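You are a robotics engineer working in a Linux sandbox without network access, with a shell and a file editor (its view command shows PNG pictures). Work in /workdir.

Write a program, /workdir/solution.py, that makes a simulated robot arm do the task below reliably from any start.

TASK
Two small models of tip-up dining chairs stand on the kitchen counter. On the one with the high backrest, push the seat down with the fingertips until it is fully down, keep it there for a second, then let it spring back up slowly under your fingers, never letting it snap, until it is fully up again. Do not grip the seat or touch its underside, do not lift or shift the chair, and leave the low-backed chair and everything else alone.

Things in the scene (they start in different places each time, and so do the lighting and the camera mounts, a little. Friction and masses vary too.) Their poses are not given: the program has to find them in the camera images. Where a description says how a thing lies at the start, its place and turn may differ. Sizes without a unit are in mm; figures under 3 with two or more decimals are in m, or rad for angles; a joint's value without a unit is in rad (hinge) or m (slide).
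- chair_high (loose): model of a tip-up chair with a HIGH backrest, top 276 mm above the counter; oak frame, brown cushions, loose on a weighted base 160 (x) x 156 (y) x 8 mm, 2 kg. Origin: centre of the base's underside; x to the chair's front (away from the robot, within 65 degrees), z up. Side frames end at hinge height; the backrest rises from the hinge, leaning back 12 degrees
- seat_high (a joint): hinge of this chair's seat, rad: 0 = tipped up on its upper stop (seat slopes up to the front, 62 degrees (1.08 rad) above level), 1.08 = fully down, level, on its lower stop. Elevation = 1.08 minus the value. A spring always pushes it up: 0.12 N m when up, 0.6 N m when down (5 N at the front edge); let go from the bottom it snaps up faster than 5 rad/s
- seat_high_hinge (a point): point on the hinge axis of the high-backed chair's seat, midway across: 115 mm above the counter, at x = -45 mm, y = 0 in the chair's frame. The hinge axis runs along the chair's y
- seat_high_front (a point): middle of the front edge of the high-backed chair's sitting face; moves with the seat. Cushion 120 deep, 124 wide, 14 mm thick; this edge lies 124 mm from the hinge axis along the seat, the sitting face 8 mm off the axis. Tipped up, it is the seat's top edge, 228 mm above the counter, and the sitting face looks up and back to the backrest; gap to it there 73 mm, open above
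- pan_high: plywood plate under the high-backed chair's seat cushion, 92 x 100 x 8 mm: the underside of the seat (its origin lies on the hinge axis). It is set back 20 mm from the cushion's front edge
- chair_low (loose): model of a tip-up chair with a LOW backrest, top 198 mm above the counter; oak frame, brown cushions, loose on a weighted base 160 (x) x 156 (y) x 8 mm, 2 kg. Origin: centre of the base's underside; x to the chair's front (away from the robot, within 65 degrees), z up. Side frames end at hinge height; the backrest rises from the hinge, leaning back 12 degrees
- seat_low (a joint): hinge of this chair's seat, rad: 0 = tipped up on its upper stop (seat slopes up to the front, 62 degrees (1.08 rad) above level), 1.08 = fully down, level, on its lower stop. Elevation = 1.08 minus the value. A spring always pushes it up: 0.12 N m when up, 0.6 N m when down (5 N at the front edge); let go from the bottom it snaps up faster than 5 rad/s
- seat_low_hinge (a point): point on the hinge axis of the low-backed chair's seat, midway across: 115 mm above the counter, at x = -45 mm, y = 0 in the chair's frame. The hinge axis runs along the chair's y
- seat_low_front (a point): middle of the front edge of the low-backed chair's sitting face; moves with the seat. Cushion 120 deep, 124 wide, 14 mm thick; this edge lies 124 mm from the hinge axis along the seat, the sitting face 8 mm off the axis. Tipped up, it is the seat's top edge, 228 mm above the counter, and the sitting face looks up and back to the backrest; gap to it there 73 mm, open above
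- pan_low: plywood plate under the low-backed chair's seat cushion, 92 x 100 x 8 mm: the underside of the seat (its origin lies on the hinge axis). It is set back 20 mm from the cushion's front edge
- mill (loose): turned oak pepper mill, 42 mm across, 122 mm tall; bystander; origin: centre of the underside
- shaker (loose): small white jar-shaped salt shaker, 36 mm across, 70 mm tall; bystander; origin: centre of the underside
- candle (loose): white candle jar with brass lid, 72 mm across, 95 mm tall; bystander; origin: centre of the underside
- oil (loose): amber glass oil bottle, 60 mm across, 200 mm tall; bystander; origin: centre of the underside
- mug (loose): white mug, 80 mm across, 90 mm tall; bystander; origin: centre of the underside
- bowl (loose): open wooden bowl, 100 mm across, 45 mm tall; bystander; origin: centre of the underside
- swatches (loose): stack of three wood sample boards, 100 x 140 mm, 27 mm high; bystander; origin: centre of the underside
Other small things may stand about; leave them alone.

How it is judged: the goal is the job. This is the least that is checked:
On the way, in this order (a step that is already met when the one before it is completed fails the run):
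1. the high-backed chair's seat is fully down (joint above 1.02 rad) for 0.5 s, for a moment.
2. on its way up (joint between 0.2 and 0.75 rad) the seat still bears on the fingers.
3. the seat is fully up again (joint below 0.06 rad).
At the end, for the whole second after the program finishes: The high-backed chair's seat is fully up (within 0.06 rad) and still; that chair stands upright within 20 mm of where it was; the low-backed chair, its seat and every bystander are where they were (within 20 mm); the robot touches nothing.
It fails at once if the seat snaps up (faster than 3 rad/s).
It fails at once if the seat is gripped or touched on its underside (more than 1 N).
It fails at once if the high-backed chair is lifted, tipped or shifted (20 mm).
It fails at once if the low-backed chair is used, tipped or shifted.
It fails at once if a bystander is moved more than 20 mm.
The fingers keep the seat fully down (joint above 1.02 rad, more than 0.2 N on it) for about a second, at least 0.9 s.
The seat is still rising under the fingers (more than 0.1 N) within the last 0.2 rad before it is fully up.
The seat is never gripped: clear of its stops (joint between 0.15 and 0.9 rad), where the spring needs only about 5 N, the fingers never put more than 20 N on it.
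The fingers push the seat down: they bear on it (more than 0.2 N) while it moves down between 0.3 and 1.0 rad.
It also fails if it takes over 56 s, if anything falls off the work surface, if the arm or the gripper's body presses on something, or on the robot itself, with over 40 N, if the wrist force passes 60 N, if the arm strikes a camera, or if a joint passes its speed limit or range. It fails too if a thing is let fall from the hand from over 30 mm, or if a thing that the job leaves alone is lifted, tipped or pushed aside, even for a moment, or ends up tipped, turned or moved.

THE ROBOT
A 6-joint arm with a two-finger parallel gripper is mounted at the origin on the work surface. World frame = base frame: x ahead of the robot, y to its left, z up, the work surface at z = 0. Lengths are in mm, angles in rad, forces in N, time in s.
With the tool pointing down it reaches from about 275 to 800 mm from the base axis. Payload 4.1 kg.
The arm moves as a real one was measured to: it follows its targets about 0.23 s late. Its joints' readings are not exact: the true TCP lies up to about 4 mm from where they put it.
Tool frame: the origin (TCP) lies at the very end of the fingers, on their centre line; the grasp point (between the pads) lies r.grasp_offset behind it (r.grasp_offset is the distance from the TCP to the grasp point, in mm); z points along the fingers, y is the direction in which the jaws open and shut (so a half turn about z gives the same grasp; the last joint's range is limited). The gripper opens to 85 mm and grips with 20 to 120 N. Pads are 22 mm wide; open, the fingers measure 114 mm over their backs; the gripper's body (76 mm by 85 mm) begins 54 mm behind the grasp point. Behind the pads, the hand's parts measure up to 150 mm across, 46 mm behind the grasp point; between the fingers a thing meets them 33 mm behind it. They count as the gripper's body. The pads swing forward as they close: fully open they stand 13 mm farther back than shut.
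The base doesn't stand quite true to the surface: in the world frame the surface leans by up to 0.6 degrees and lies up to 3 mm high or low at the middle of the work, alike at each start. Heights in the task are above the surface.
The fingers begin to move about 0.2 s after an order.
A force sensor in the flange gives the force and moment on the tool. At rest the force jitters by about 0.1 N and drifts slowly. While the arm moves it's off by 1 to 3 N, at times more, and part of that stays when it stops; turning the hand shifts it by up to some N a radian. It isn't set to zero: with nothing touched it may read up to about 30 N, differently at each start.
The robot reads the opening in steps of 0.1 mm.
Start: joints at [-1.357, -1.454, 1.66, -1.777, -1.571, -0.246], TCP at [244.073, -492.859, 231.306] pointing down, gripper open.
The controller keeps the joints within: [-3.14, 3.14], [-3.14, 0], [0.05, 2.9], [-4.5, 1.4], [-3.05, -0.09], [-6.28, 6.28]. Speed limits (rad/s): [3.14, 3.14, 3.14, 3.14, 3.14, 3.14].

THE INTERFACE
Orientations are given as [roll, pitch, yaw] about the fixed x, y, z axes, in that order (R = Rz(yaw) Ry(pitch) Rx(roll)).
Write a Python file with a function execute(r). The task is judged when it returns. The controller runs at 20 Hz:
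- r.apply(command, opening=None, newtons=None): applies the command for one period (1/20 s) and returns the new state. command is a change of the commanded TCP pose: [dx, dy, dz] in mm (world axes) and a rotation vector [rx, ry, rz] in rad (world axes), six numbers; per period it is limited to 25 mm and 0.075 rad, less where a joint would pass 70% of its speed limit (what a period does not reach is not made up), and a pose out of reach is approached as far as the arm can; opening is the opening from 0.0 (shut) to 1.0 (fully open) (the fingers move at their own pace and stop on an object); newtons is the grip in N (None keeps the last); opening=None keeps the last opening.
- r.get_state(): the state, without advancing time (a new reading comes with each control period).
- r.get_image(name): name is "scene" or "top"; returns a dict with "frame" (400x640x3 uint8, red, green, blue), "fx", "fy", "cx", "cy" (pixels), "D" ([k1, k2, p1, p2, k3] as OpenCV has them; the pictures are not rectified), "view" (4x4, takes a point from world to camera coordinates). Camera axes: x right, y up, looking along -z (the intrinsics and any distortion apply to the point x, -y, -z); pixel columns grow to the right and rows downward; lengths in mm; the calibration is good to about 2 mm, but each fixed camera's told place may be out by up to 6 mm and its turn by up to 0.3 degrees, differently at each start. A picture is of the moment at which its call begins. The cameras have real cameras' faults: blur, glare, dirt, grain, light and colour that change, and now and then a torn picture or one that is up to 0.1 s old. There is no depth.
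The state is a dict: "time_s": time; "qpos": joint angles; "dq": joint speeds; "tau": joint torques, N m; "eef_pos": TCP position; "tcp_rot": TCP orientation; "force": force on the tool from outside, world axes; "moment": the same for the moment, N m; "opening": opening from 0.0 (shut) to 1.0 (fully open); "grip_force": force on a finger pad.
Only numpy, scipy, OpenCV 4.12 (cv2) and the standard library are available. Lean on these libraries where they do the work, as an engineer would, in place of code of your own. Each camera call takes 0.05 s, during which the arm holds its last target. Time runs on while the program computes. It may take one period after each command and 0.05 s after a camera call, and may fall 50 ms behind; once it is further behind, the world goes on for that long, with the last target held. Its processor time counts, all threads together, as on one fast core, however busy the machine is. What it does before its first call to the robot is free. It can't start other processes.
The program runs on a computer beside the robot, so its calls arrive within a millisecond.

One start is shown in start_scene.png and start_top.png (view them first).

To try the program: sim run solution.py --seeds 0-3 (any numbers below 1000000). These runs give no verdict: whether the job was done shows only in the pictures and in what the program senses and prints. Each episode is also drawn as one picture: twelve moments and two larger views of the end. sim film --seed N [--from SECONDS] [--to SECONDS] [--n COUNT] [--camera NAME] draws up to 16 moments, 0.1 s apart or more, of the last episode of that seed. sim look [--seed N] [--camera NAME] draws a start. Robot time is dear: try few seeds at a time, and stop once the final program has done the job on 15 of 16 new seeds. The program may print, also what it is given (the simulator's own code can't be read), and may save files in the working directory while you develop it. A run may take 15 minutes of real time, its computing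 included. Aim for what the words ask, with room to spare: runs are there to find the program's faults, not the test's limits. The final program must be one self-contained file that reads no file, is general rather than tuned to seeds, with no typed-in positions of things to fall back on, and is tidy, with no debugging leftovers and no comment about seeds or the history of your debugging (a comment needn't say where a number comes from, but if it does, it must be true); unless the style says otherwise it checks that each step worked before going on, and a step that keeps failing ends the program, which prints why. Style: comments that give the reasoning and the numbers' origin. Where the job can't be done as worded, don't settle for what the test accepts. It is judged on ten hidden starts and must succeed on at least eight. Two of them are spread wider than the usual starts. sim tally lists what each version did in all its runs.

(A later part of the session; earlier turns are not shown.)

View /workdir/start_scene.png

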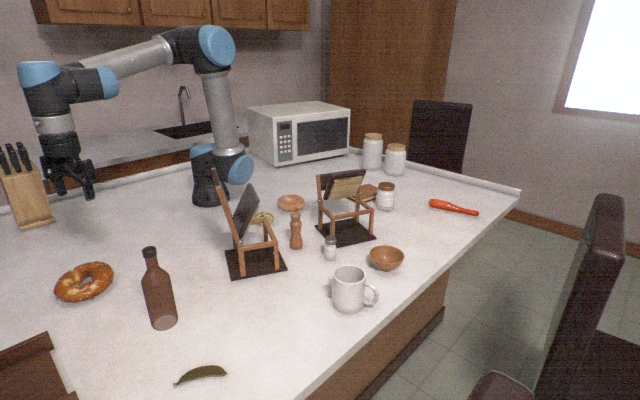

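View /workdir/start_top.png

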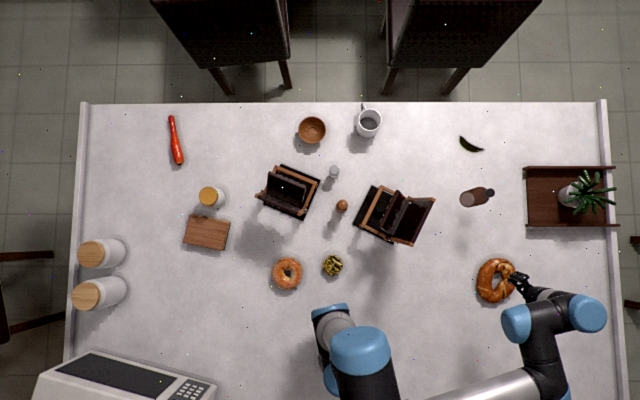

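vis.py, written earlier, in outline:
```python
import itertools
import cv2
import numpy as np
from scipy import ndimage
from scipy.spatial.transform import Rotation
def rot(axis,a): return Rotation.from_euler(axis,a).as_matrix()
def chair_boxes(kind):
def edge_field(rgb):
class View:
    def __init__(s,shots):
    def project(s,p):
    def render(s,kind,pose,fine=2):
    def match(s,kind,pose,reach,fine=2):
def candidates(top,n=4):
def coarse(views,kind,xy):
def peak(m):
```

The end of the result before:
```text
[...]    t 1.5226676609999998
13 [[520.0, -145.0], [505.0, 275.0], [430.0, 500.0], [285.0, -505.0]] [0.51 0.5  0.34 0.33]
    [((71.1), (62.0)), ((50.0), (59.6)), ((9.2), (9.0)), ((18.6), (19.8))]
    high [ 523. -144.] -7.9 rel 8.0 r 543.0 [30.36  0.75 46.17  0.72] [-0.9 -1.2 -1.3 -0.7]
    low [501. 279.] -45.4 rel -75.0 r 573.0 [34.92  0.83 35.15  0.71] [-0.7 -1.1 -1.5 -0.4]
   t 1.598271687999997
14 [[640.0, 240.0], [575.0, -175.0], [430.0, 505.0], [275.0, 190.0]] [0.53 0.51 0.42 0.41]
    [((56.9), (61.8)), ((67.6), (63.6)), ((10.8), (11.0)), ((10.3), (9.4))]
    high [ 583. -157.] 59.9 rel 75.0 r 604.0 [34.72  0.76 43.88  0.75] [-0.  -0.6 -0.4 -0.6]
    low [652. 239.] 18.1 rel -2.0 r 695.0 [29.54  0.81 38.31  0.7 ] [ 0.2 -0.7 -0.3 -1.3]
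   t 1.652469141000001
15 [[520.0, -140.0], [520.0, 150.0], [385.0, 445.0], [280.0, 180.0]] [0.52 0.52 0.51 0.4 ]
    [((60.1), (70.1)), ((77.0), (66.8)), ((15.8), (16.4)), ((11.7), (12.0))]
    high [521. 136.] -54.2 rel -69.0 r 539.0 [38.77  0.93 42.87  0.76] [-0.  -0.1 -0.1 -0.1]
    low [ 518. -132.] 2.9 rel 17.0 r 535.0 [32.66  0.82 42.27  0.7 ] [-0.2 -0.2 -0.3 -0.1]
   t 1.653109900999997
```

```bash
cd /workdir; cat > t2.py <<'E'
import vis
from vis import *
import pickle
cv2.setNumThreads(1)
res=pickle.load(open('res.pkl','rb'))
VV={}
for i in res:
    d=pickle.load(open(f'data/s{i}.pkl','rb')); VV[i]=[View(d['top']),View(d['scene'])]
def score(): return np.mean([peak(v.match(k,p,4,3)[0])[0] for i in res for k,p in res[i].items() for v in VV[i]])
best=score();print(best)
for step in(3,2,1,1):
  for k in D:
    for s in(step,-step):
        while True:
            D[k]+=s; c=score()
            if c>best+.005: best=c
            else: D[k]-=s;break
  for i in res:
    for k in res[i]: res[i][k]=refine(VV[i],k,res[i][k])[0]
  best=score();print(best,D,flush=True)
T=[]
for i in (0,9,14,4,1,11):
  for v in VV[i]:
    p=res[i]['high']; img,lo=v.render('high',p,3); u,w=v.project([*p[:2],130]).astype(int)
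    full=np.full_like(v.rgb,200); full[lo[1]:lo[1]+img.shape[0],lo[0]:lo[0]+img.shape[1]]=img
    T.append(cv2.resize(np.hstack([a[w-70:w+70,u-50:u+50,::-1] for a in(v.rgb,full)]).clip(0,255).astype(np.uint8),None,fx=2.4,fy=2.4,interpolation=cv2.INTER_CUBIC))
cv2.imwrite('pics/fit.png',np.vstack([np.hstack(T[i:i+4]) for i in range(0,12,4)]))
pickle.dump(res,open('res.pkl','wb'))
E
OMP_NUM_THREADS=1 python3 t2.py
cat > fk.py <<'E'
import numpy as np
def fk(q,d=[162.5,0,0,133.3,99.7,99.6],a=[0,-425,-392.2,0,0,0]):
    T=np.diag([-1.,-1,1,1])
    for t,di,ai,al in zip(q,d,a,np.radians([90,0,0,90,-90,0])):
        c,s,ca,sa=np.cos(t),np.sin(t),np.cos(al),np.sin(al)
        T=T@np.array([[c,-s*ca,s*sa,ai*c],[s,c*ca,-c*sa,ai*s],[0,sa,ca,di],[0,0,0,1]])
    return T
print(fk([-1.357104, -1.4535  ,  1.660008, -1.777296, -1.5708  , -0.246108]))
E
python3 fk.py
```

View /workdir/pics/fit.png

```text
38.05313169956207
39.68854868412018 {'ly': 70, 'lw': 10, 'll': 14, 'fx': 49, 'rx': -45, 'rt': 100, 'rh': 12, 'pt': 13, 'po': 0, 'cb': 31, 'ct': 10, 'co': 0, 'top': 0, 'fw': 13, 'cw': 65}
39.80238163471222 {'ly': 70, 'lw': 10, 'll': 14, 'fx': 49, 'rx': -45, 'rt': 100, 'rh': 10, 'pt': 11, 'po': 0, 'cb': 31, 'ct': 12, 'co': 0, 'top': -2, 'fw': 13, 'cw': 65}
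40.02370712161064 {'ly': 71, 'lw': 11, 'll': 12, 'fx': 50, 'rx': -45, 'rt': 100, 'rh': 10, 'pt': 11, 'po': 0, 'cb': 31, 'ct': 12, 'co': 0, 'top': -2, 'fw': 13, 'cw': 65}
40.02805283665657 {'ly': 71, 'lw': 11, 'll': 12, 'fx': 50, 'rx': -45, 'rt': 100, 'rh': 10, 'pt': 11, 'po': 0, 'cb': 31, 'ct': 12, 'co': 0, 'top': -2, 'fw': 13, 'cw': 65}
[[-8.96141124e-01 -4.43769180e-01 -5.35551712e-06  2.43365020e+02]
 [-4.43769180e-01  8.96141124e-01  7.35842275e-06 -4.92903737e+02]
 [ 1.53385790e-06  8.97079868e-06 -1.00000000e+00  4.04560852e+02]
 [ 0.00000000e+00  0.00000000e+00  0.00000000e+00  1.00000000e+00]]
```

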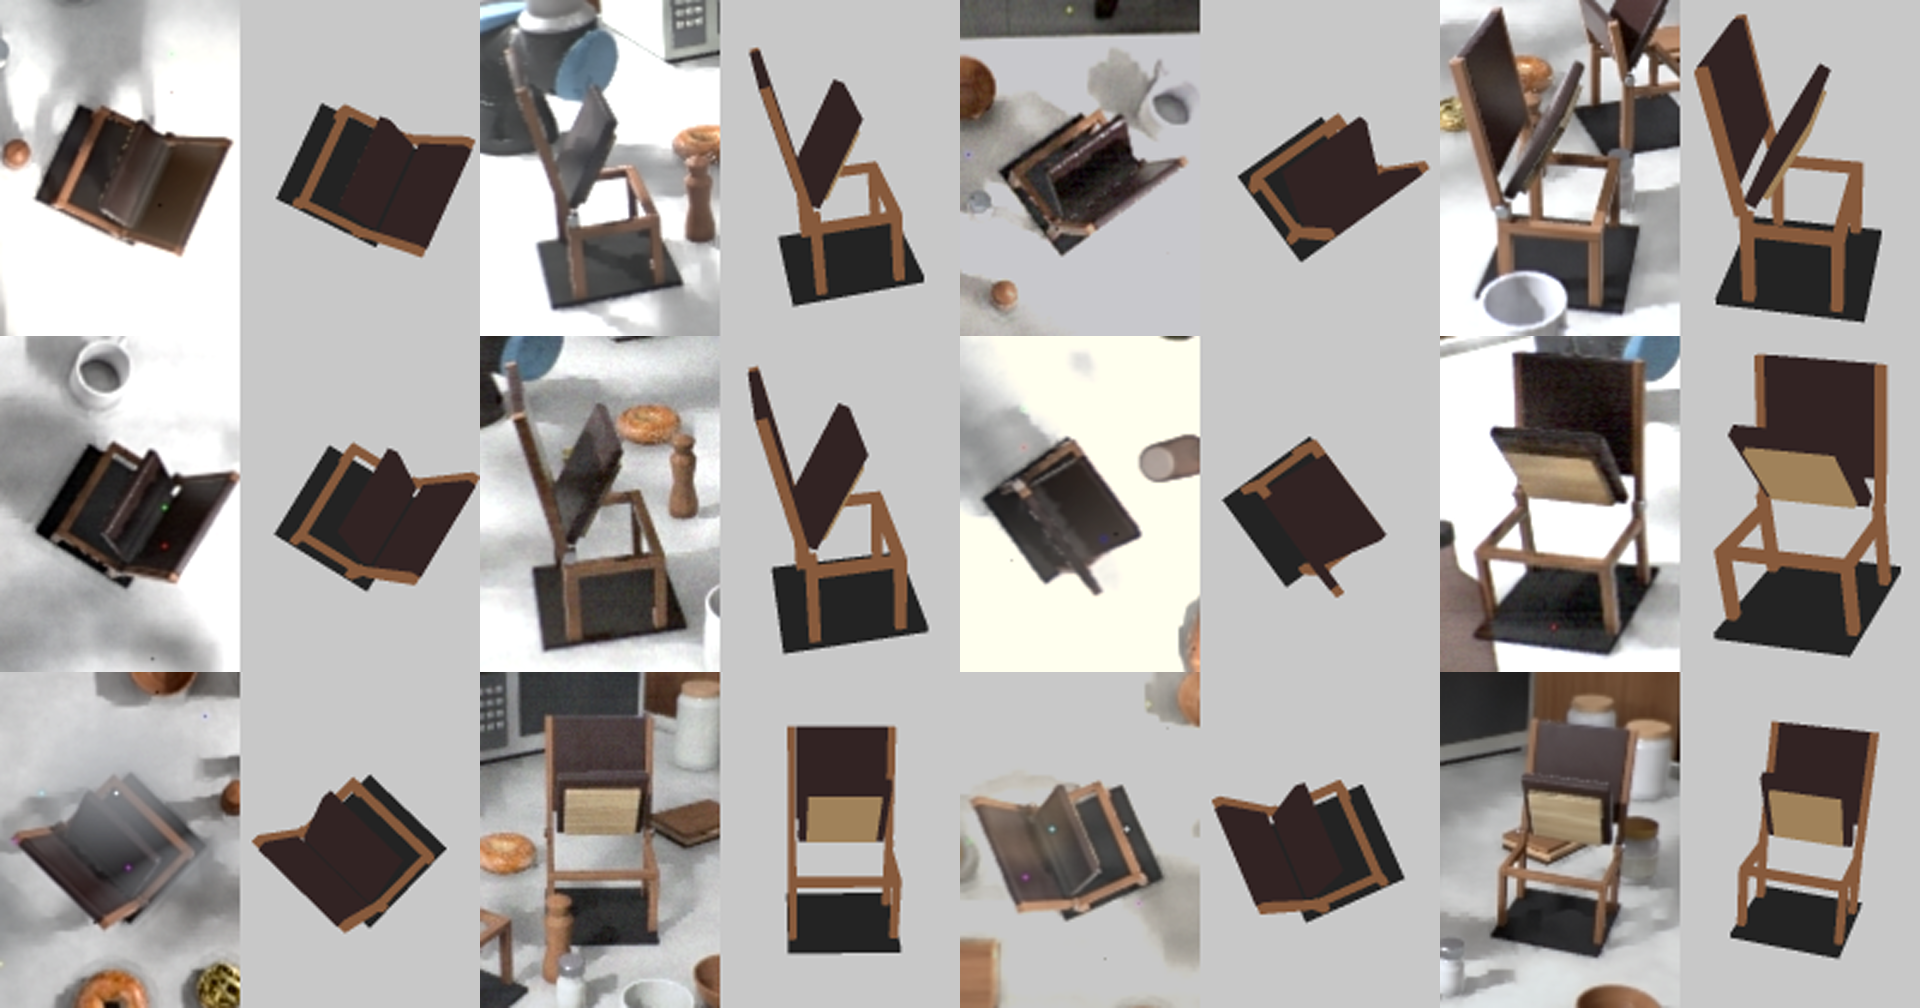

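```bash
cd /workdir; cat > solution.py <<'E'
"""Push the high-backed chair's tip-up seat down, hold it, and let it rise under the fingertips.

A box model of the chairs is matched against the edges in both cameras. The shut fingers, pointing
down, then enter the gap between seat and backrest and ride one spot of the sitting face along its
arc about the hinge. The lower stop is found by force. Units: mm, rad, N, s.
"""
import itertools

import cv2
import numpy as np
from scipy import ndimage
from scipy.spatial.transform import Rotation

# The chair in its own frame, from the task's description.
HINGE = np.array([-45.0, 0.0, 115.0])
SEAT_UP = 1.08                  # elevation of the seat on its upper stop
FACE_OFFSET = 8.0               # sitting face to hinge axis
BACK_LEAN = np.radians(12)
BACK_TOP = {"high": 276.0, "low": 198.0}

# Rough colours of the parts, in pictures scaled so that the counter is grey 200.
COUNTER, BLACK, OAK, BROWN, PLY = np.float32(
    [(200, 200, 200), (35, 35, 35), (135, 90, 60), (50, 35, 35), (160, 130, 90)])
CHAIR_MID = 100.0               # height at which a shift in the picture is turned into a shift in x, y
MIN_SCORE = 35.0                # both views summed: chairs score about 50 to 85, other things below 25

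PERIOD = 0.05
SETTLE = 0.4                    # the arm follows its targets 0.23 s late
TRAVEL_Z = BACK_TOP["high"] + 40    # the high backrest is the tallest thing listed
PRESS_RADIUS = 102.0            # 22 mm inside the front edge, twice the cameras' worst error
HALF_PAD = 11.0                 # on the sloping seat it is the tips' front edge that bears
STANDOFF = 0.14                 # the arc starts and ends this angle (14 mm) clear of the raised seat
HEIGHT_DOUBT = 10.0             # TCP 4 mm, surface 3 mm, and its lean of 0.6 degrees over 300 mm
CREEP_SPEED = 4.0               # about 1 mm of overrun in the arm's delay
SPRING_FELT = 2.5               # near the bottom the spring gives 0.55 N m / 102 mm = 5.4 N
STOP_RISE = 3.0                 # over the creep the spring itself adds less than 1 N
BUMP_FORCE = 15.0               # spring (6 N) and sensor error (3 N) stay well below this
HOLD_TIME = 1.0
LAST_RETRY = 24.0               # an attempt takes up to about 30 of the 56 s


class StepFailed(Exception):
    """A step did not do what it should; the message says why."""


def rot(axis, angle):
    return Rotation.from_euler(axis, angle).as_matrix()


# ---------------------------------------------------------------- seeing

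def chair_boxes(kind, seat_joint):
    """The chair as boxes: ((rotation, origin), x range, y range, z range, colour).

    Base, seat and pan have the task's sizes; the frame and back cushion were fitted to pictures.
    """
    level = (np.eye(3), np.zeros(3))
    seat = (rot("y", seat_joint - SEAT_UP), HINGE)
    back = (rot("y", -BACK_LEAN), HINGE)
    top = (BACK_TOP[kind] - HINGE[2]) / np.cos(BACK_LEAN) - 2
    boxes = [(level, (-80, 80), (-78, 78), (0, 8), BLACK),
             (seat, (4, 124), (-62, 62), (-6, 8), BROWN),
             (seat, (12, 104), (-50, 50), (-14, -6), PLY),
             (back, (-12, 0), (-65, 65), (31, top), BROWN),
             (level, (44, 56), (-71, 71), (90, 100), OAK)]      # front rail
    for side in ((-76, -65), (65, 76)):
        boxes += [(level, (44, 56), side, (8, 100), OAK),       # front leg
                  (level, (-51, -39), side, (8, 115), OAK),     # rear leg
                  (level, (-45, 50), side, (90, 100), OAK),     # side rail
                  (back, (-11, 0), side, (0, top), OAK)]        # backrest post
    return boxes


def edge_field(rgb):
    """Gradients of brightness and of redness, saturated so that glare and shade matter little."""
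    red, green, blue = cv2.split(cv2.GaussianBlur(rgb, (0, 0), 0.7))
    planes = []
    for channel, knee in (((red + green + blue) / 3, 12.0), (red - blue, 8.0)):
        gx = cv2.Sobel(channel, -1, 1, 0, scale=1 / 8)
        gy = cv2.Sobel(channel, -1, 0, 1, scale=1 / 8)
        norm = np.sqrt(gx * gx + gy * gy + knee ** 2)
        planes += [gx / norm, gy / norm]
    return cv2.merge(planes)


class View:
    """One camera's rectified picture, and the means to compare the chair model with it."""

    def __init__(self, shots):
        shot = shots[0]
        K = np.array([[shot["fx"], 0, shot["cx"]], [0, shot["fy"], shot["cy"]], [0, 0, 1]])
        view = np.diag([1.0, -1.0, -1.0]) @ np.asarray(shot["view"])[:3]
        self.P = K @ view
        self.centre = -view[:, :3].T @ view[:, 3]
        self.pixel_to_ray = np.linalg.inv(self.P[:, :3])
        # The median of several frames removes grain and torn pictures.
        frame = np.median([s["frame"] for s in shots], axis=0).astype(np.float32)
        frame = cv2.undistort(frame, K, np.asarray(shot["D"]))
        # Most of the area before the robot is bare counter: it sets exposure and white balance.
        counter = self.sample(frame, *np.mgrid[300:800:10, -400:400:10], 0)
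        self.rgb = frame * (COUNTER / np.median(counter, axis=(0, 1)))
        self.edges = edge_field(self.rgb)

    def project(self, points):
        q = np.asarray(points, float) @ self.P[:, :3].T + self.P[:, 3]
        return q[..., :2] / q[..., 2:]

    def sample(self, image, x, y, z):
        """The image's values at a grid of world points at height z."""
        uv = self.project(np.dstack([x, y, np.full(x.shape, z)])).astype(np.float32)
        return cv2.remap(image, uv, None, cv2.INTER_LINEAR, borderMode=cv2.BORDER_REPLICATE)

    def render(self, kind, pose, seat_joint, fine):
        """Ray-cast the chair at pose (x, y, yaw), fine x fine rays a pixel: (patch, its corner)."""
        turn, place = rot("z", pose[2]), np.array([pose[0], pose[1], 0])
        boxes = []
        for (R, origin), *ranges, colour in chair_boxes(kind, seat_joint):
            R, origin = turn @ R, turn @ origin + place
            pixels = self.project(np.array(list(itertools.product(*ranges))) @ R.T + origin)
            boxes.append((R, origin, np.array(ranges), colour, pixels))
        outline = np.vstack([box[-1] for box in boxes])
        corner = np.floor(outline.min(0)).astype(int) - 4
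        w, h = (np.ceil(outline.max(0)).astype(int) + 5 - corner) * fine
        us = np.float32(corner[0] + (np.arange(w) + 0.5) / fine - 0.5)
        vs = np.float32(corner[1] + (np.arange(h) + 0.5) / fine - 0.5)
        patch = np.full((h, w, 3), COUNTER)
        depth = np.full((h, w), np.inf, np.float32)
        for R, origin, ranges, colour, pixels in boxes:
            u0, v0 = ((pixels.min(0) - corner) * fine).astype(int)
            u1, v1 = ((pixels.max(0) - corner + 1) * fine).astype(int)
            M = np.float32(R.T @ self.pixel_to_ray)[..., None, None]
            slabs = np.float32(ranges - (R.T @ (self.centre - origin))[:, None])[..., None, None]
            rays = M[:, 0] * us[u0:u1] + M[:, 1] * vs[v0:v1, None] + M[:, 2]
            with np.errstate(divide="ignore"):
                a, b = slabs[:, 0] / rays, slabs[:, 1] / rays
            near, far = np.minimum(a, b).max(0), np.maximum(a, b).min(0)
            hit = (near < far) & (near < depth[v0:v1, u0:u1])
            depth[v0:v1, u0:u1][hit] = near[hit]
            patch[v0:v1, u0:u1][hit] = colour
        return cv2.resize(patch, (w // fine, h // fine), interpolation=cv2.INTER_AREA), corner

    def match(self, kind, pose, reach, seat_joint=0.0, fine=2):
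        """Matched-filter score of the model's edges for every shift of up to `reach` pixels."""
        patch, corner = self.render(kind, pose, seat_joint, fine)
        template = edge_field(patch)
        h, w = template.shape[:2]
        shift = np.column_stack([np.eye(2), reach - corner])
        window = cv2.warpAffine(self.edges, shift, (w + 2 * reach, h + 2 * reach), flags=cv2.INTER_NEAREST)
        return cv2.matchTemplate(window, template, cv2.TM_CCORR) / np.linalg.norm(template)

    def best_match(self, kind, pose, seat_joint=0.0):
        """(score, sub-pixel shift) of the best match; calibration errors come to 3 or 4 pixels."""
        reach, zoom = 6, 8
        scores = cv2.resize(self.match(kind, pose, reach, seat_joint), None, fx=zoom, fy=zoom,
                            interpolation=cv2.INTER_CUBIC)
        _, score, _, at = cv2.minMaxLoc(scores)
        return score, (np.array(at) + 0.5) / zoom - 0.5 - reach


def take_views(r):
    return [View([r.get_image(name) for _ in range(5)]) for name in ("top", "scene")]


def dark_spots(top, count=5):
    """Places within the arm's reach where the top view shows a dark patch of a chair's size."""
    step = 5
    x, y = np.mgrid[150:1000:step, -600:600:step]
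    blue = top.sample(top.rgb, x, y, 70)[..., 2]        # oak is dark in blue, too
    dark = np.clip((160 - blue) / 80, 0, 1)
    blob = ndimage.gaussian_filter(dark, 40 / step) - ndimage.gaussian_filter(dark, 100 / step)
    radius = np.hypot(x, y)
    peaks = (blob == ndimage.maximum_filter(blob, 100 // step)) & (radius > 275) & (radius < 900)
    return np.column_stack([x[peaks], y[peaks]])[np.argsort(-blob[peaks])[:count]]


def coarse_fit(views, kind, spot):
    """(score, pose) of the best chair of this kind within 60 mm of the spot."""
    reach = 28                                          # pixels, at about 3 mm each
    places = spot + np.mgrid[-60:61:3, -60:61:3].reshape(2, -1).T
    points = np.column_stack([places, np.full(len(places), CHAIR_MID)])
    lookups = [(v.project(points) - v.project([*spot, CHAIR_MID]) + reach).T[::-1] for v in views]
    fits = []
    # The chairs face away from the robot; the range is well beyond the stated 65 degrees.
    for yaw in np.radians(np.arange(-120, 121, 10)):
        total = 0
        for view, lookup in zip(views, lookups):
            # Dilating lets the two cameras disagree by a pixel each.
            scores = cv2.dilate(view.match(kind, (*spot, yaw), reach, fine=1), np.ones((3, 3)))
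            total = total + ndimage.map_coordinates(scores, lookup, order=1)
        fits.append((total.max(), np.array([*places[total.argmax()], yaw])))
    return max(fits, key=lambda fit: fit[0])


def refine(views, kind, pose):
    """Sharpen the yaw, then take the place that best explains both cameras' shifts."""
    pose = np.array(pose)
    for span in (9, 3):
        turns = np.radians(np.linspace(-span, span, 13))
        scores = [sum(v.best_match(kind, pose + [0, 0, t])[0] for v in views) for t in turns]
        pose[2] += turns[ndimage.gaussian_filter1d(scores, 1, mode="nearest").argmax()]
        mid = np.array([*pose[:2], CHAIR_MID])
        pixels_per_mm = np.vstack([(v.project(mid + np.eye(3)[:2]) - v.project(mid)).T for v in views])
        shifts = np.hstack([v.best_match(kind, pose)[1] for v in views])
        pose[:2] += np.linalg.lstsq(pixels_per_mm, shifts, rcond=None)[0]
    return pose


def find_high_chair(views):
    """Pose (x, y, yaw) of the high-backed chair. Both chairs are fitted, to tell them apart."""
    fits = [{kind: coarse_fit(views, kind, spot) for kind in BACK_TOP} for spot in dark_spots(views[0])]
    # Two chairs' centres cannot be nearer than the 156 mm width of their bases.
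    pairs = [(a, b) for a, b in itertools.permutations(fits, 2)
             if np.linalg.norm(a["high"][1][:2] - b["low"][1][:2]) > 140]
    if not pairs:
        raise StepFailed("there are not two chair-like things in view")
    high, low = max(pairs, key=lambda pair: pair[0]["high"][0] + pair[1]["low"][0])
    if high["high"][0] < MIN_SCORE:
        raise StepFailed("nothing in view looks like the high-backed chair")
    if high["high"][0] + low["low"][0] < high["low"][0] + low["high"][0] + 3:
        raise StepFailed("the two chairs cannot be told apart")
    return refine(views, "high", high["high"][1])


def check_chair(views, pose):
    """The chair must stand where it stood, with its seat up."""
    moved = np.linalg.norm(refine(views, "high", pose)[:2] - pose[:2])
    joints = np.arange(-0.12, SEAT_UP, 0.04)
    joint = max(joints, key=lambda j: sum(v.best_match("high", pose, j)[0] for v in views))
    print(f"afterwards: chair moved {moved:.1f} mm, seat joint seen at {joint:.2f} rad")
    if moved > 10 or joint > 0.06:
        raise StepFailed("the chair is not as it was before")


# ---------------------------------------------------------------- moving

def ease(seconds):
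    """Fractions 0..1 of a move, one a period, starting and ending at rest."""
    steps = max(1, round(seconds / PERIOD))
    return (1 - np.cos(np.pi * np.arange(1, steps + 1) / steps)) / 2


class Arm:
    """Keeps track of the commanded pose and of the force sensor's zero. The fingers stay shut."""

    def __init__(self, r):
        self.r = r
        self.state = r.get_state()
        self.target = np.array(self.state["eef_pos"], float)
        self.turn = Rotation.from_euler("xyz", self.state["tcp_rot"])
        self.zero = np.array(self.state["force"], float)

    @property
    def force(self):
        return self.state["force"] - self.zero

    def step(self, target, spin=(0, 0, 0), limit=np.inf):
        self.state = self.r.apply([*(target - self.target), *spin], opening=0.0, newtons=20)
        self.target = np.array(target, float)
        self.turn = Rotation.from_rotvec(spin) * self.turn
        if np.linalg.norm(self.force) > limit:
            raise StepFailed(f"unexpected force {self.force.round(1)} N at {self.target.round()}")

    def wait(self, seconds):
        """Stand still; returns the mean force of the last 0.2 s."""
        forces = []
        for _ in range(round(seconds / PERIOD)):
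            self.step(self.target)
            forces.append(self.force)
        return np.mean(forces[-4:], axis=0)

    def tare(self):
        self.zero = self.zero + self.wait(0.2)

    def move(self, goal, speed, turn=None, limit=np.inf):
        """Straight line at the given mean speed, turning at no more than 0.7 rad/s on average."""
        start = self.target
        spin = np.zeros(3) if turn is None else (turn * self.turn.inv()).as_rotvec()
        fractions = ease(max(np.linalg.norm(goal - start) / speed, np.linalg.norm(spin) / 0.7, 0.3))
        for fraction, share in zip(fractions, np.diff(fractions, prepend=0)):
            self.step(start + fraction * (goal - start), share * spin, limit)

    def travel(self, xy, turn):
        """Rise above everything, cross over to xy, and check the arrival."""
        goal = np.array([*xy, TRAVEL_Z])
        self.move(np.array([*self.target[:2], TRAVEL_Z]), 120)
        # Go round the base rather than past it: a chord could cut inside the 275 mm least reach.
        start, spin = self.target, (turn * self.turn.inv()).as_rotvec()
        ends = np.array([[np.hypot(p[0], p[1]), np.arctan2(p[1], p[0])] for p in (start, goal)])
        fractions = ease(max(np.linalg.norm(goal - start) / 250, np.linalg.norm(spin) / 0.7, 0.3))
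        for fraction, share in zip(fractions, np.diff(fractions, prepend=0)):
            radius, bearing = ends[0] + fraction * (ends[1] - ends[0])
            self.step(np.array([radius * np.cos(bearing), radius * np.sin(bearing), TRAVEL_Z]), share * spin)
        self.wait(SETTLE + 0.2)
        miss = np.linalg.norm(self.state["eef_pos"] - goal)
        twist = (turn * Rotation.from_euler("xyz", self.state["tcp_rot"]).inv()).magnitude()
        if miss > 3 or twist > 0.03:
            raise StepFailed(f"the hand ended {miss:.0f} mm and {twist:.2f} rad from {goal.round()}")


class SeatArc:
    """The TCP's path while the fingertips ride one spot of the sitting face."""

    def __init__(self, arm, pose):
        self.arm = arm
        self.turn = rot("z", pose[2])
        self.origin = np.array([pose[0], pose[1], 0.0])
        self.joint = -STANDOFF

    def tcp(self, joint):
        spot = HINGE + rot("y", joint - SEAT_UP) @ [PRESS_RADIUS, 0, FACE_OFFSET]
        return self.origin + self.turn @ (spot - [HALF_PAD, 0, 0])

    def hand_turn(self):
        """Fingers down, side by side along the hinge, whichever way round is nearer.

        The hand's slim side then faces the backrest, and both tips bear alike.
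        """
        options = [Rotation.from_matrix(self.turn @ rot(axis, np.pi)) for axis in "xy"]
        return min(options, key=lambda option: (option * self.arm.turn.inv()).magnitude())

    def step(self, joint, limit=np.inf):
        self.joint = joint
        self.arm.step(self.tcp(joint), limit=limit)

    def sweep(self, joint, rate, limit=np.inf):
        """Follow the arc to this seat joint at a mean rate in rad/s."""
        start = self.joint
        for fraction in ease(abs(joint - start) / rate):
            self.step(start + fraction * (joint - start), limit)


def push_down(arm, arc):
    """Bring the seat onto its lower stop, which is felt as a sudden rise of the force."""
    doubt = HEIGHT_DOUBT / PRESS_RADIUS
    arc.sweep(SEAT_UP - doubt, 0.35, BUMP_FORCE)
    spring = arm.wait(SETTLE)[2]
    if spring < SPRING_FELT:
        raise StepFailed(f"the seat is not under the fingers ({spring:.1f} N)")
    while arm.force[2] < spring + STOP_RISE:
        if arc.joint > SEAT_UP + 1.5 * doubt:
            raise StepFailed("the seat's lower stop was not felt")
        arc.step(arc.joint + CREEP_SPEED * PERIOD / PRESS_RADIUS)
    return spring


def work_seat(arm, pose):
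    """Down, hold, and slowly up again."""
    arc = SeatArc(arm, pose)
    entry = arc.tcp(arc.joint)
    arm.travel(entry[:2], arc.hand_turn())
    arm.tare()
    arm.move(entry, 70, limit=BUMP_FORCE)
    arm.wait(SETTLE)
    arm.tare()
    try:
        spring = push_down(arm, arc)
        held = arm.wait(HOLD_TIME)[2]
        print(f"seat down at TCP z = {arm.state['eef_pos'][2]:.1f} mm: spring {spring:.1f} N, held with {held:.1f} N")
        if held < spring + STOP_RISE / 2:
            raise StepFailed("the seat did not stay on its lower stop")
    finally:
        # Whatever happened, leave along the arc: any other way out would let the seat snap.
        arc.sweep(-STANDOFF, 0.25)


def execute(r):
    arm = Arm(r)
    home, home_turn = arm.target[:2], arm.turn      # from there the arm hides neither chair
    for attempt in range(1, 4):
        try:
            pose = find_high_chair(take_views(r))
            print(f"high-backed chair at {pose[:2].round()} mm, turned {np.degrees(pose[2]):.0f} degrees")
            try:
                work_seat(arm, pose)
            finally:
                arm.travel(home, home_turn)
            break
        except StepFailed as failure:
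            print(f"attempt {attempt} failed: {failure}")
            if attempt == 3 or r.get_state()["time_s"] > LAST_RETRY:
                print("giving up")
                return
    try:
        check_chair(take_views(r), pose)
        print("done")
    except StepFailed as failure:
        print(f"failed: {failure}")
E
cat > mk.sh <<'E'
cat solution.py > dbg.py; cat >> dbg.py <<'F'

_ex=execute
def execute(r):
    import pickle,time
    L=[];I=[]
    class W:
        def get_state(s): return r.get_state()
        def get_image(s,n):
            x=r.get_image(n);I.append(x);return x
        def apply(s,c,**k):
            x=r.apply(c,**k);L.append([x['time_s'],*x['eef_pos'],*x['force'],*c[:3]]);return x
    _ex(W())
    pickle.dump((np.array(L),I),open('data/run_%d.pkl'%time.time_ns(),'wb'))
F
E
cat > pl.py <<'E'
import pickle,glob,os,sys,numpy as np,cv2
fs=sorted(glob.glob('data/run_*'),key=os.path.getmtime)[-int(sys.argv[1]):]
T=[]
for f in fs:
    L=pickle.load(open(f,'rb'))[0]; im=np.full((300,1600,3),255,np.uint8)
    t=L[:,0]*55; F=L[:,4:7]-L[np.argmax((L[:,3]<240)&(L[:,2]>-440))+10,4:7]
    for y in range(-5,25,5): cv2.line(im,(0,230-y*9),(1600,230-y*9),(200,200,200));cv2.putText(im,str(y),(0,230-y*9),0,.4,0)
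    for x in range(30): cv2.line(im,(x*55,0),(x*55,300),(230,230,230));cv2.putText(im,str(x),(x*55,298),0,.4,0)
    for y,c in((230-F[:,0]*9,(0,0,255)),(230-F[:,1]*9,(0,160,0)),(230-F[:,2]*9,(255,0,0)),(380-L[:,3],(0,0,0))):
        cv2.polylines(im,[np.c_[t,y].astype(np.int32)],False,c,1,cv2.LINE_AA)
    T.append(im)
cv2.imwrite('pics/f.png',np.vstack(T))
E
sh mk.sh; sim run dbg.py --seeds 0-1; python3 pl.py 2; ls pics
```

View /workdir/pics/f.png

```text
seed 0: ran (27.42 s, 2.92 s of it while the program computed)
  peaks (forces smoothed over 0.04 s; joint_speed as a share of its limit): {'wrist_N': 15.95, 'joint_speed': 0.25}
  printed:
    high-backed chair at [514. 161.] mm, turned -44 degrees
    seat down at TCP z = 125.8 mm: spring 4.1 N, held with 13.2 N
    afterwards: chair moved 0.2 mm, seat joint seen at 0.00 rad
    done
seed 1: ran (25.08 s, 2.93 s of it while the program computed)
  peaks (forces smoothed over 0.04 s; joint_speed as a share of its limit): {'wrist_N': 16.75, 'joint_speed': 0.52}
  printed:
    high-backed chair at [ 435. -132.] mm, turned 63 degrees
    seat down at TCP z = 124.2 mm: spring 4.5 N, held with 15.2 N
    afterwards: chair moved 0.1 mm, seat joint seen at 0.00 rad
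    done
seed 0 drawn, picture: /workdir/pics/film_18_0.png
seed 1 drawn, picture: /workdir/pics/film_18_1.png
2 run
all_scene.png
all_top.png
f.png
film_18_0.png
film_18_1.png
fit.png
z.png
```

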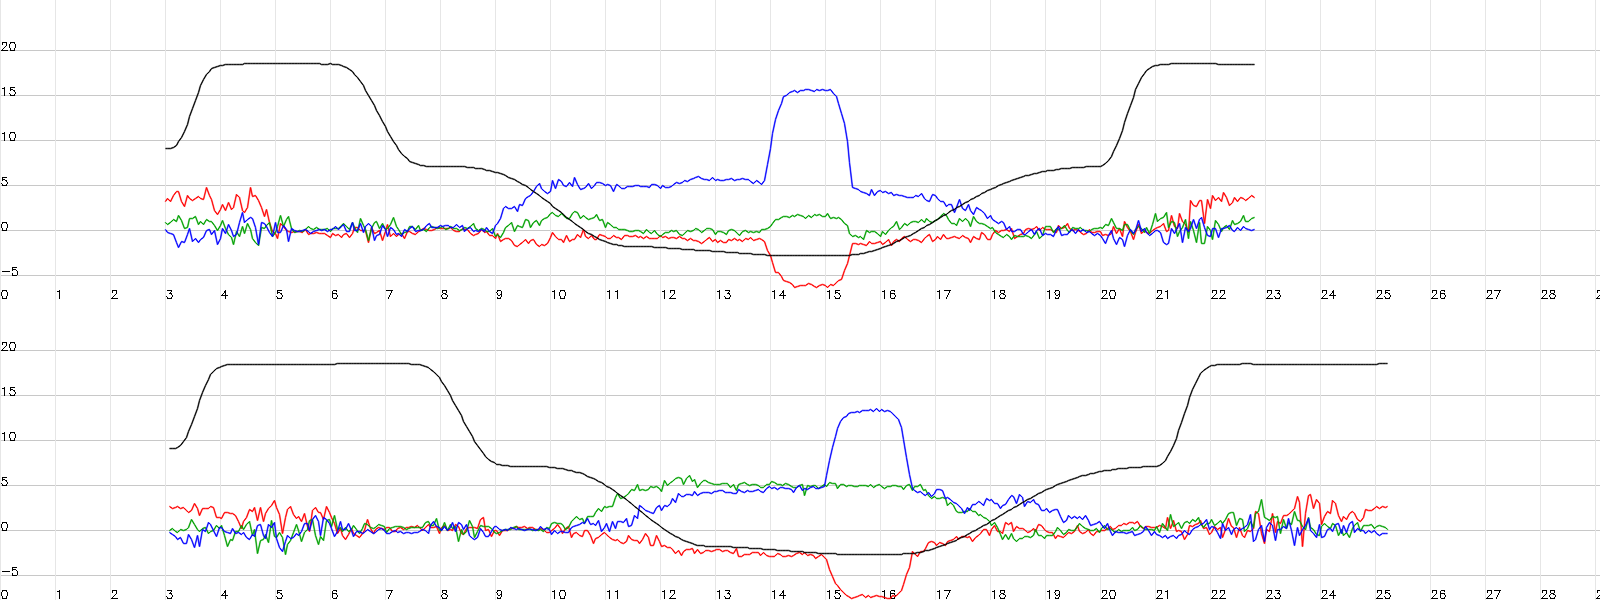

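View /workdir/pics/film_18_1.png

```bash
cd /workdir; sim film --seed 1 --from 7 --to 20 --n 16 --camera scene
```

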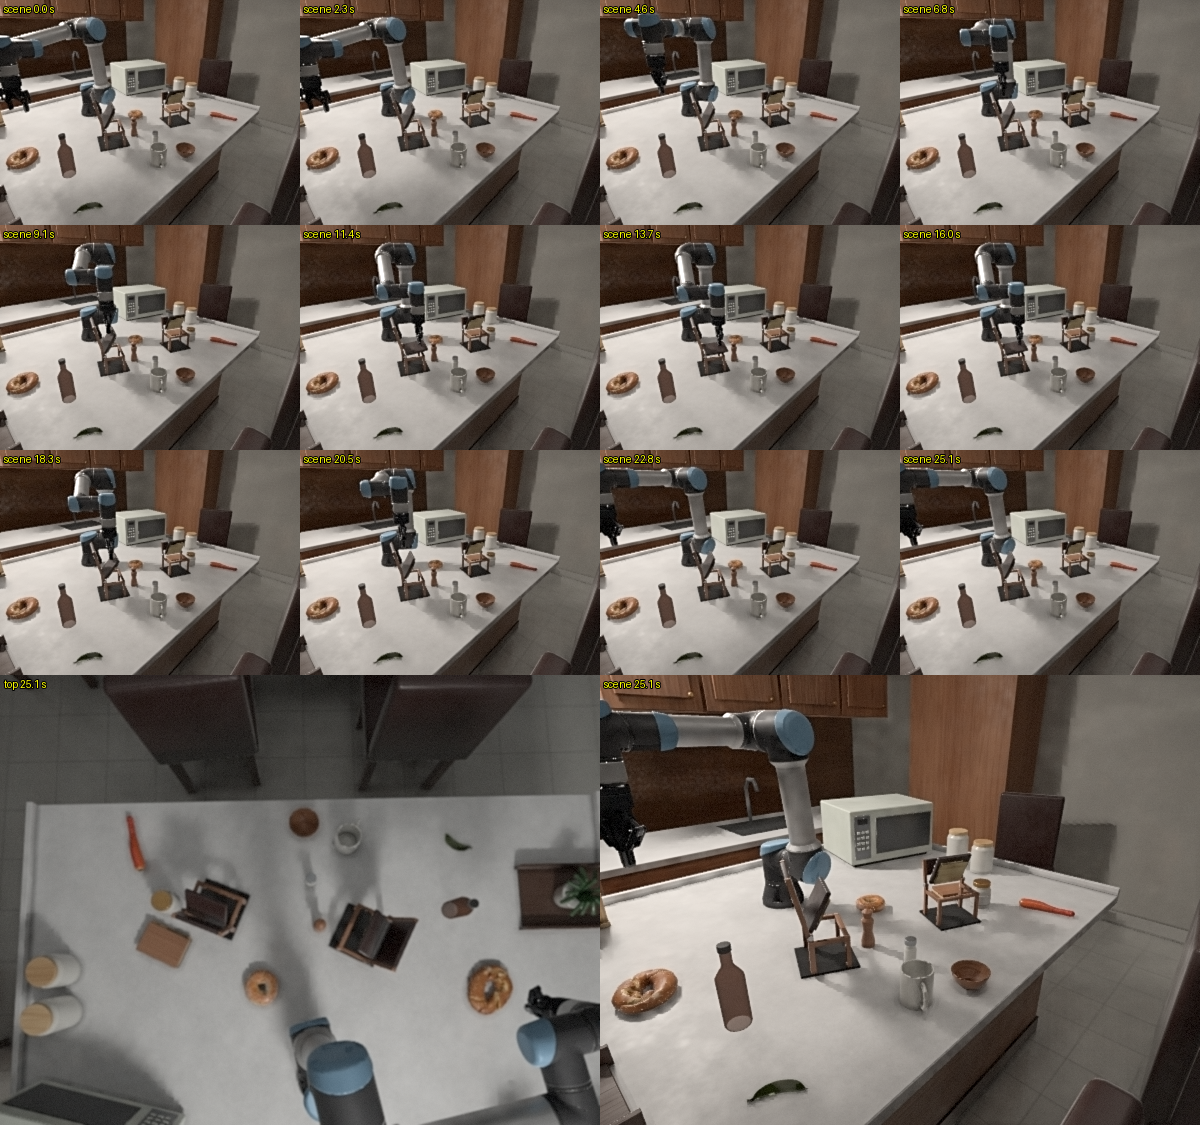

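```text
picture: /workdir/pics/part_0_1.png
```

View /workdir/pics/part_0_1.png

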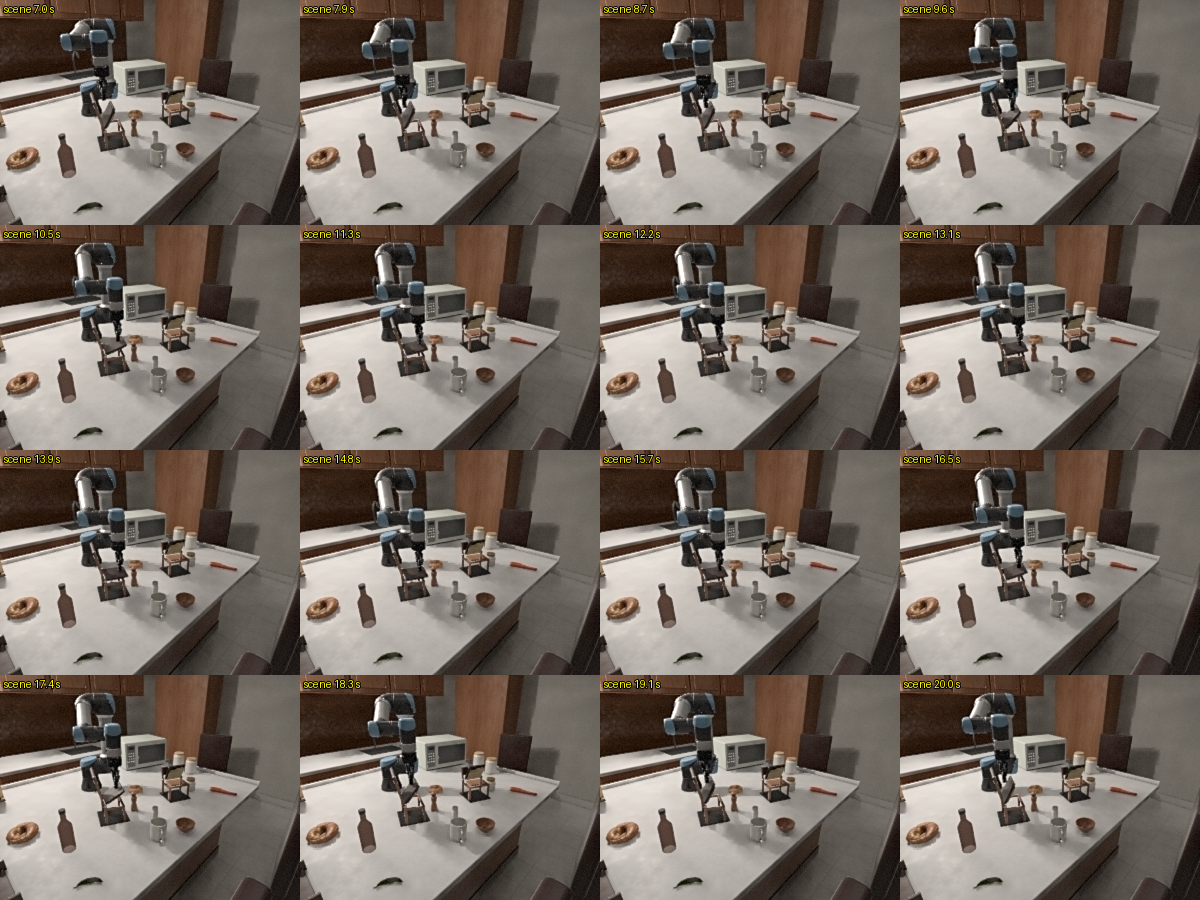

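```bash
cd /workdir; python3 - <<'E'
s=open('solution.py').read()
a=s.index('def push_down'); b=s.index('def execute')
s=s[:a]+'''def push_down(arm, arc):
    """Bring the seat onto its lower stop; returns the force that the spring alone gave.

    The stop is felt as a sudden rise of the force. The sensor errs while the arm moves, so a rise
    counts only if it is still there at rest.
    """
    doubt = HEIGHT_DOUBT / PRESS_RADIUS
    arc.sweep(SEAT_UP - doubt, PUSH_RATE, BUMP_FORCE)
    spring = arm.wait(SETTLE)[2]
    while arc.joint < SEAT_UP + doubt:
        arc.step(arc.joint + CREEP_SPEED * PERIOD / PRESS_RADIUS)
        if arm.force[2] > spring + STOP_RISE and arm.wait(SETTLE)[2] > spring + STOP_HELD:
            return spring
    raise StepFailed("the seat's lower stop was not felt")


def work_seat(arm, pose):
    """Down, hold, and slowly up again."""
    arc = SeatArc(arm, pose)
    entry = arc.tcp(arc.joint)
    arm.travel(entry[:2], arc.hand_turn())
    arm.tare()
    arm.move(entry, 70, BUMP_FORCE)
    arm.wait(SETTLE)
    arm.tare()
    try:
        spring = push_down(arm, arc)
        held = arm.wait(HOLD_TIME - SETTLE)[2]      # confirming the stop was the hold's first part
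        if held < spring + STOP_RISE:
            raise StepFailed("the seat did not stay on its lower stop")
        print(f"seat held down at z = {arm.state['eef_pos'][2]:.1f} mm with {held:.1f} N (spring {spring:.1f} N)")
    finally:
        # Whatever happened, leave along the arc: any other way out would let the seat snap.
        arc.sweep(-STANDOFF, RISE_RATE)


'''+s[b:]
a=s.index('    def move('); b=s.index('    def travel')
s=s[:a]+'''    def move(self, goal, speed, limit=np.inf):
        """Straight line at the given mean speed."""
        start = self.target
        for fraction in ease(np.linalg.norm(goal - start) / speed):
            self.step(start + fraction * (goal - start), limit=limit)

'''+s[b:]
a=s.index('HEIGHT_DOUBT ='); b=s.index('HOLD_TIME =')
s=s[:a]+'''HEIGHT_DOUBT = 12.0             # TCP 4 mm, surface 3 mm, its lean 3 mm over 300 mm, and 2 to spare
PUSH_RATE = 0.35                # mean rad/s of the seat going down
RISE_RATE = 0.25                # going up; it peaks at 0.4 rad/s, where 3 rad/s counts as a snap
CREEP_SPEED = 4.0               # the arm's delay overruns the stop by 1 mm, measured as about 10 N
STOP_RISE = 3.0                 # over the creep the spring itself adds less than 1 N
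STOP_HELD = 5.0                 # half of what the overrun gives, and more than the sensor errs
BUMP_FORCE = 15.0               # spring (0.6 N m / 102 mm = 6 N) and sensor error (3 N) stay below this
'''+s[b:]
s=s.replace("        # Go round the base rather than past it: a chord could cut inside the 275 mm least reach.\n","        # Go round the base rather than past it: a chord could cut inside the 275 mm least reach.\n        # The mean speeds, 250 mm/s and 0.7 rad/s, keep the peaks under the controller's limits.\n")
open('solution.py','w').write(s)
E
sh mk.sh
cat solution.py > snap.py; cat >> snap.py <<'E'
_ex=execute
def execute(r):
    import pickle
    I=[];nxt=[7.4,8.6,9.2,10,11,14.6,18,19,19.6,20.5]
    class W:
        def get_state(s): return r.get_state()
        def get_image(s,n): return r.get_image(n)
        def apply(s,c,**k):
            x=r.apply(c,**k)
            if nxt and x['time_s']>nxt[0]: nxt.pop(0); I.append((x['time_s'],r.get_image('scene')['frame']))
            return x
    _ex(W())
    T=[]
    for t,f in I:
        a=cv2.resize((255*(f[130:280,200:290,::-1]/255)**.7).astype(np.uint8),None,fx=4,fy=4,interpolation=cv2.INTER_CUBIC);cv2.putText(a,'%.1f'%t,(5,20),0,.7,(0,0,255),2);T.append(a)
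    cv2.imwrite('pics/snap.png',np.vstack([np.hstack(T[:5]),np.hstack(T[5:])]))
E
sim run snap.py --seeds 1
cat > t3.py <<'E'
from solution import *
import pickle
res=pickle.load(open('res.pkl','rb'))
for i in range(16):
    d=pickle.load(open(f'data/s{i}.pkl','rb')); V=[View(d['top']),View(d['scene'])]
    fits=[{k:coarse_fit(V,k,s)[0] for k in BACK_TOP} for s in dark_spots(V[0])]
    p=find_high_chair(V); print(i,(p-res[i]['high']).round(2),[(int(f['high']),int(f['low'])) for f in fits],end=' '); check_chair(V,p)
E
OMP_NUM_THREADS=1 python3 t3.py
```

View /workdir/pics/snap.png

```text
seed 1: ran (26.09 s, 2.99 s of it while the program computed)
  peaks (forces smoothed over 0.04 s; joint_speed as a share of its limit): {'wrist_N': 16.75, 'joint_speed': 0.52}
  printed:
    high-backed chair at [ 435. -132.] mm, turned 63 degrees
    seat held down at z = 124.2 mm with 15.2 N (spring 4.4 N)
    afterwards: chair moved 0.1 mm, seat joint seen at 0.00 rad
    done
seed 1 drawn, picture: /workdir/pics/film_19_1.png
1 run
0 [0.09 0.09 0.  ] [(56, 53), (55, 68), (12, 13), (18, 16), (12, 12)] afterwards: chair moved 0.2 mm, seat joint seen at 0.00 rad
1 [ 0.1   0.09 -0.  ] [(65, 75), (50, 44), (13, 14), (18, 18), (12, 12)] afterwards: chair moved 0.2 mm, seat joint seen at -0.04 rad
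2 [-0.13 -0.15 -0.  ] [(64, 74), (86, 76), (14, 14), (10, 9), (17, 18)] afterwards: chair moved 0.1 mm, seat joint seen at 0.00 rad
3 [-0.01 -0.13  0.  ] [(75, 80), (68, 62), (15, 14), (18, 20), (10, 10)] afterwards: chair moved 0.0 mm, seat joint seen at 0.00 rad
4 [-0.02  0.13 -0.  ] [(64, 60), (57, 69), (12, 13), (13, 12), (13, 13)] afterwards: chair moved 0.2 mm, seat joint seen at 0.00 rad
5 [-0.03 -0.1   0.  ] [(49, 56), (73, 62), (9, 11), (10, 10), (17, 18)] afterwards: chair moved 0.1 mm, seat joint seen at 0.00 rad
6 [-0.14 -0.08 -0.  ] [(73, 66), (47, 49), (15, 15), (18, 18), (10, 10)] afterwards: chair moved 0.0 mm, seat joint seen at 0.00 rad
7 [ 0.32 -0.55 -0.  ] [(70, 78), (68, 61), (14, 15), (16, 15), (9, 11)] afterwards: chair moved 0.2 mm, seat joint seen at 0.00 rad
8 [ 0.15 -0.51 -0.  ] [(67, 73), (16, 17), (69, 61), (11, 11), (12, 12)] afterwards: chair moved 0.3 mm, seat joint seen at -0.04 rad
9 [-0.08  0.1  -0.  ] [(58, 63), (57, 54), (10, 10), (10, 11), (15, 14)] afterwards: chair moved 0.1 mm, seat joint seen at 0.00 rad
10 [ 0.1 -0.2  0. ] [(73, 83), (81, 67), (13, 13), (17, 18), (10, 10)] afterwards: chair moved 0.1 mm, seat joint seen at 0.00 rad
11 [-0.04 -0.28  0.  ] [(68, 60), (13, 13), (63, 70), (8, 9), (9, 9)] afterwards: chair moved 0.3 mm, seat joint seen at 0.00 rad
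12 [-0.11  0.09  0.  ] [(79, 68), (47, 59), (12, 12), (12, 12), (19, 17)] afterwards: chair moved 0.0 mm, seat joint seen at 0.00 rad
13 [ 0.32 -0.2  -0.  ] [(72, 65), (49, 58), (9, 9), (17, 19), (5, 7)] afterwards: chair moved 0.3 mm, seat joint seen at 0.04 rad
14 [-0.07  0.09  0.  ] [(61, 67), (76, 70), (10, 10), (10, 9), (18, 19)] afterwards: chair moved 0.2 mm, seat joint seen at -0.04 rad
15 [0.2  0.16 0.  ] [(62, 69), (70, 61), (17, 18), (12, 12), (16, 19)] afterwards: chair moved 0.4 mm, seat joint seen at 0.00 rad
```

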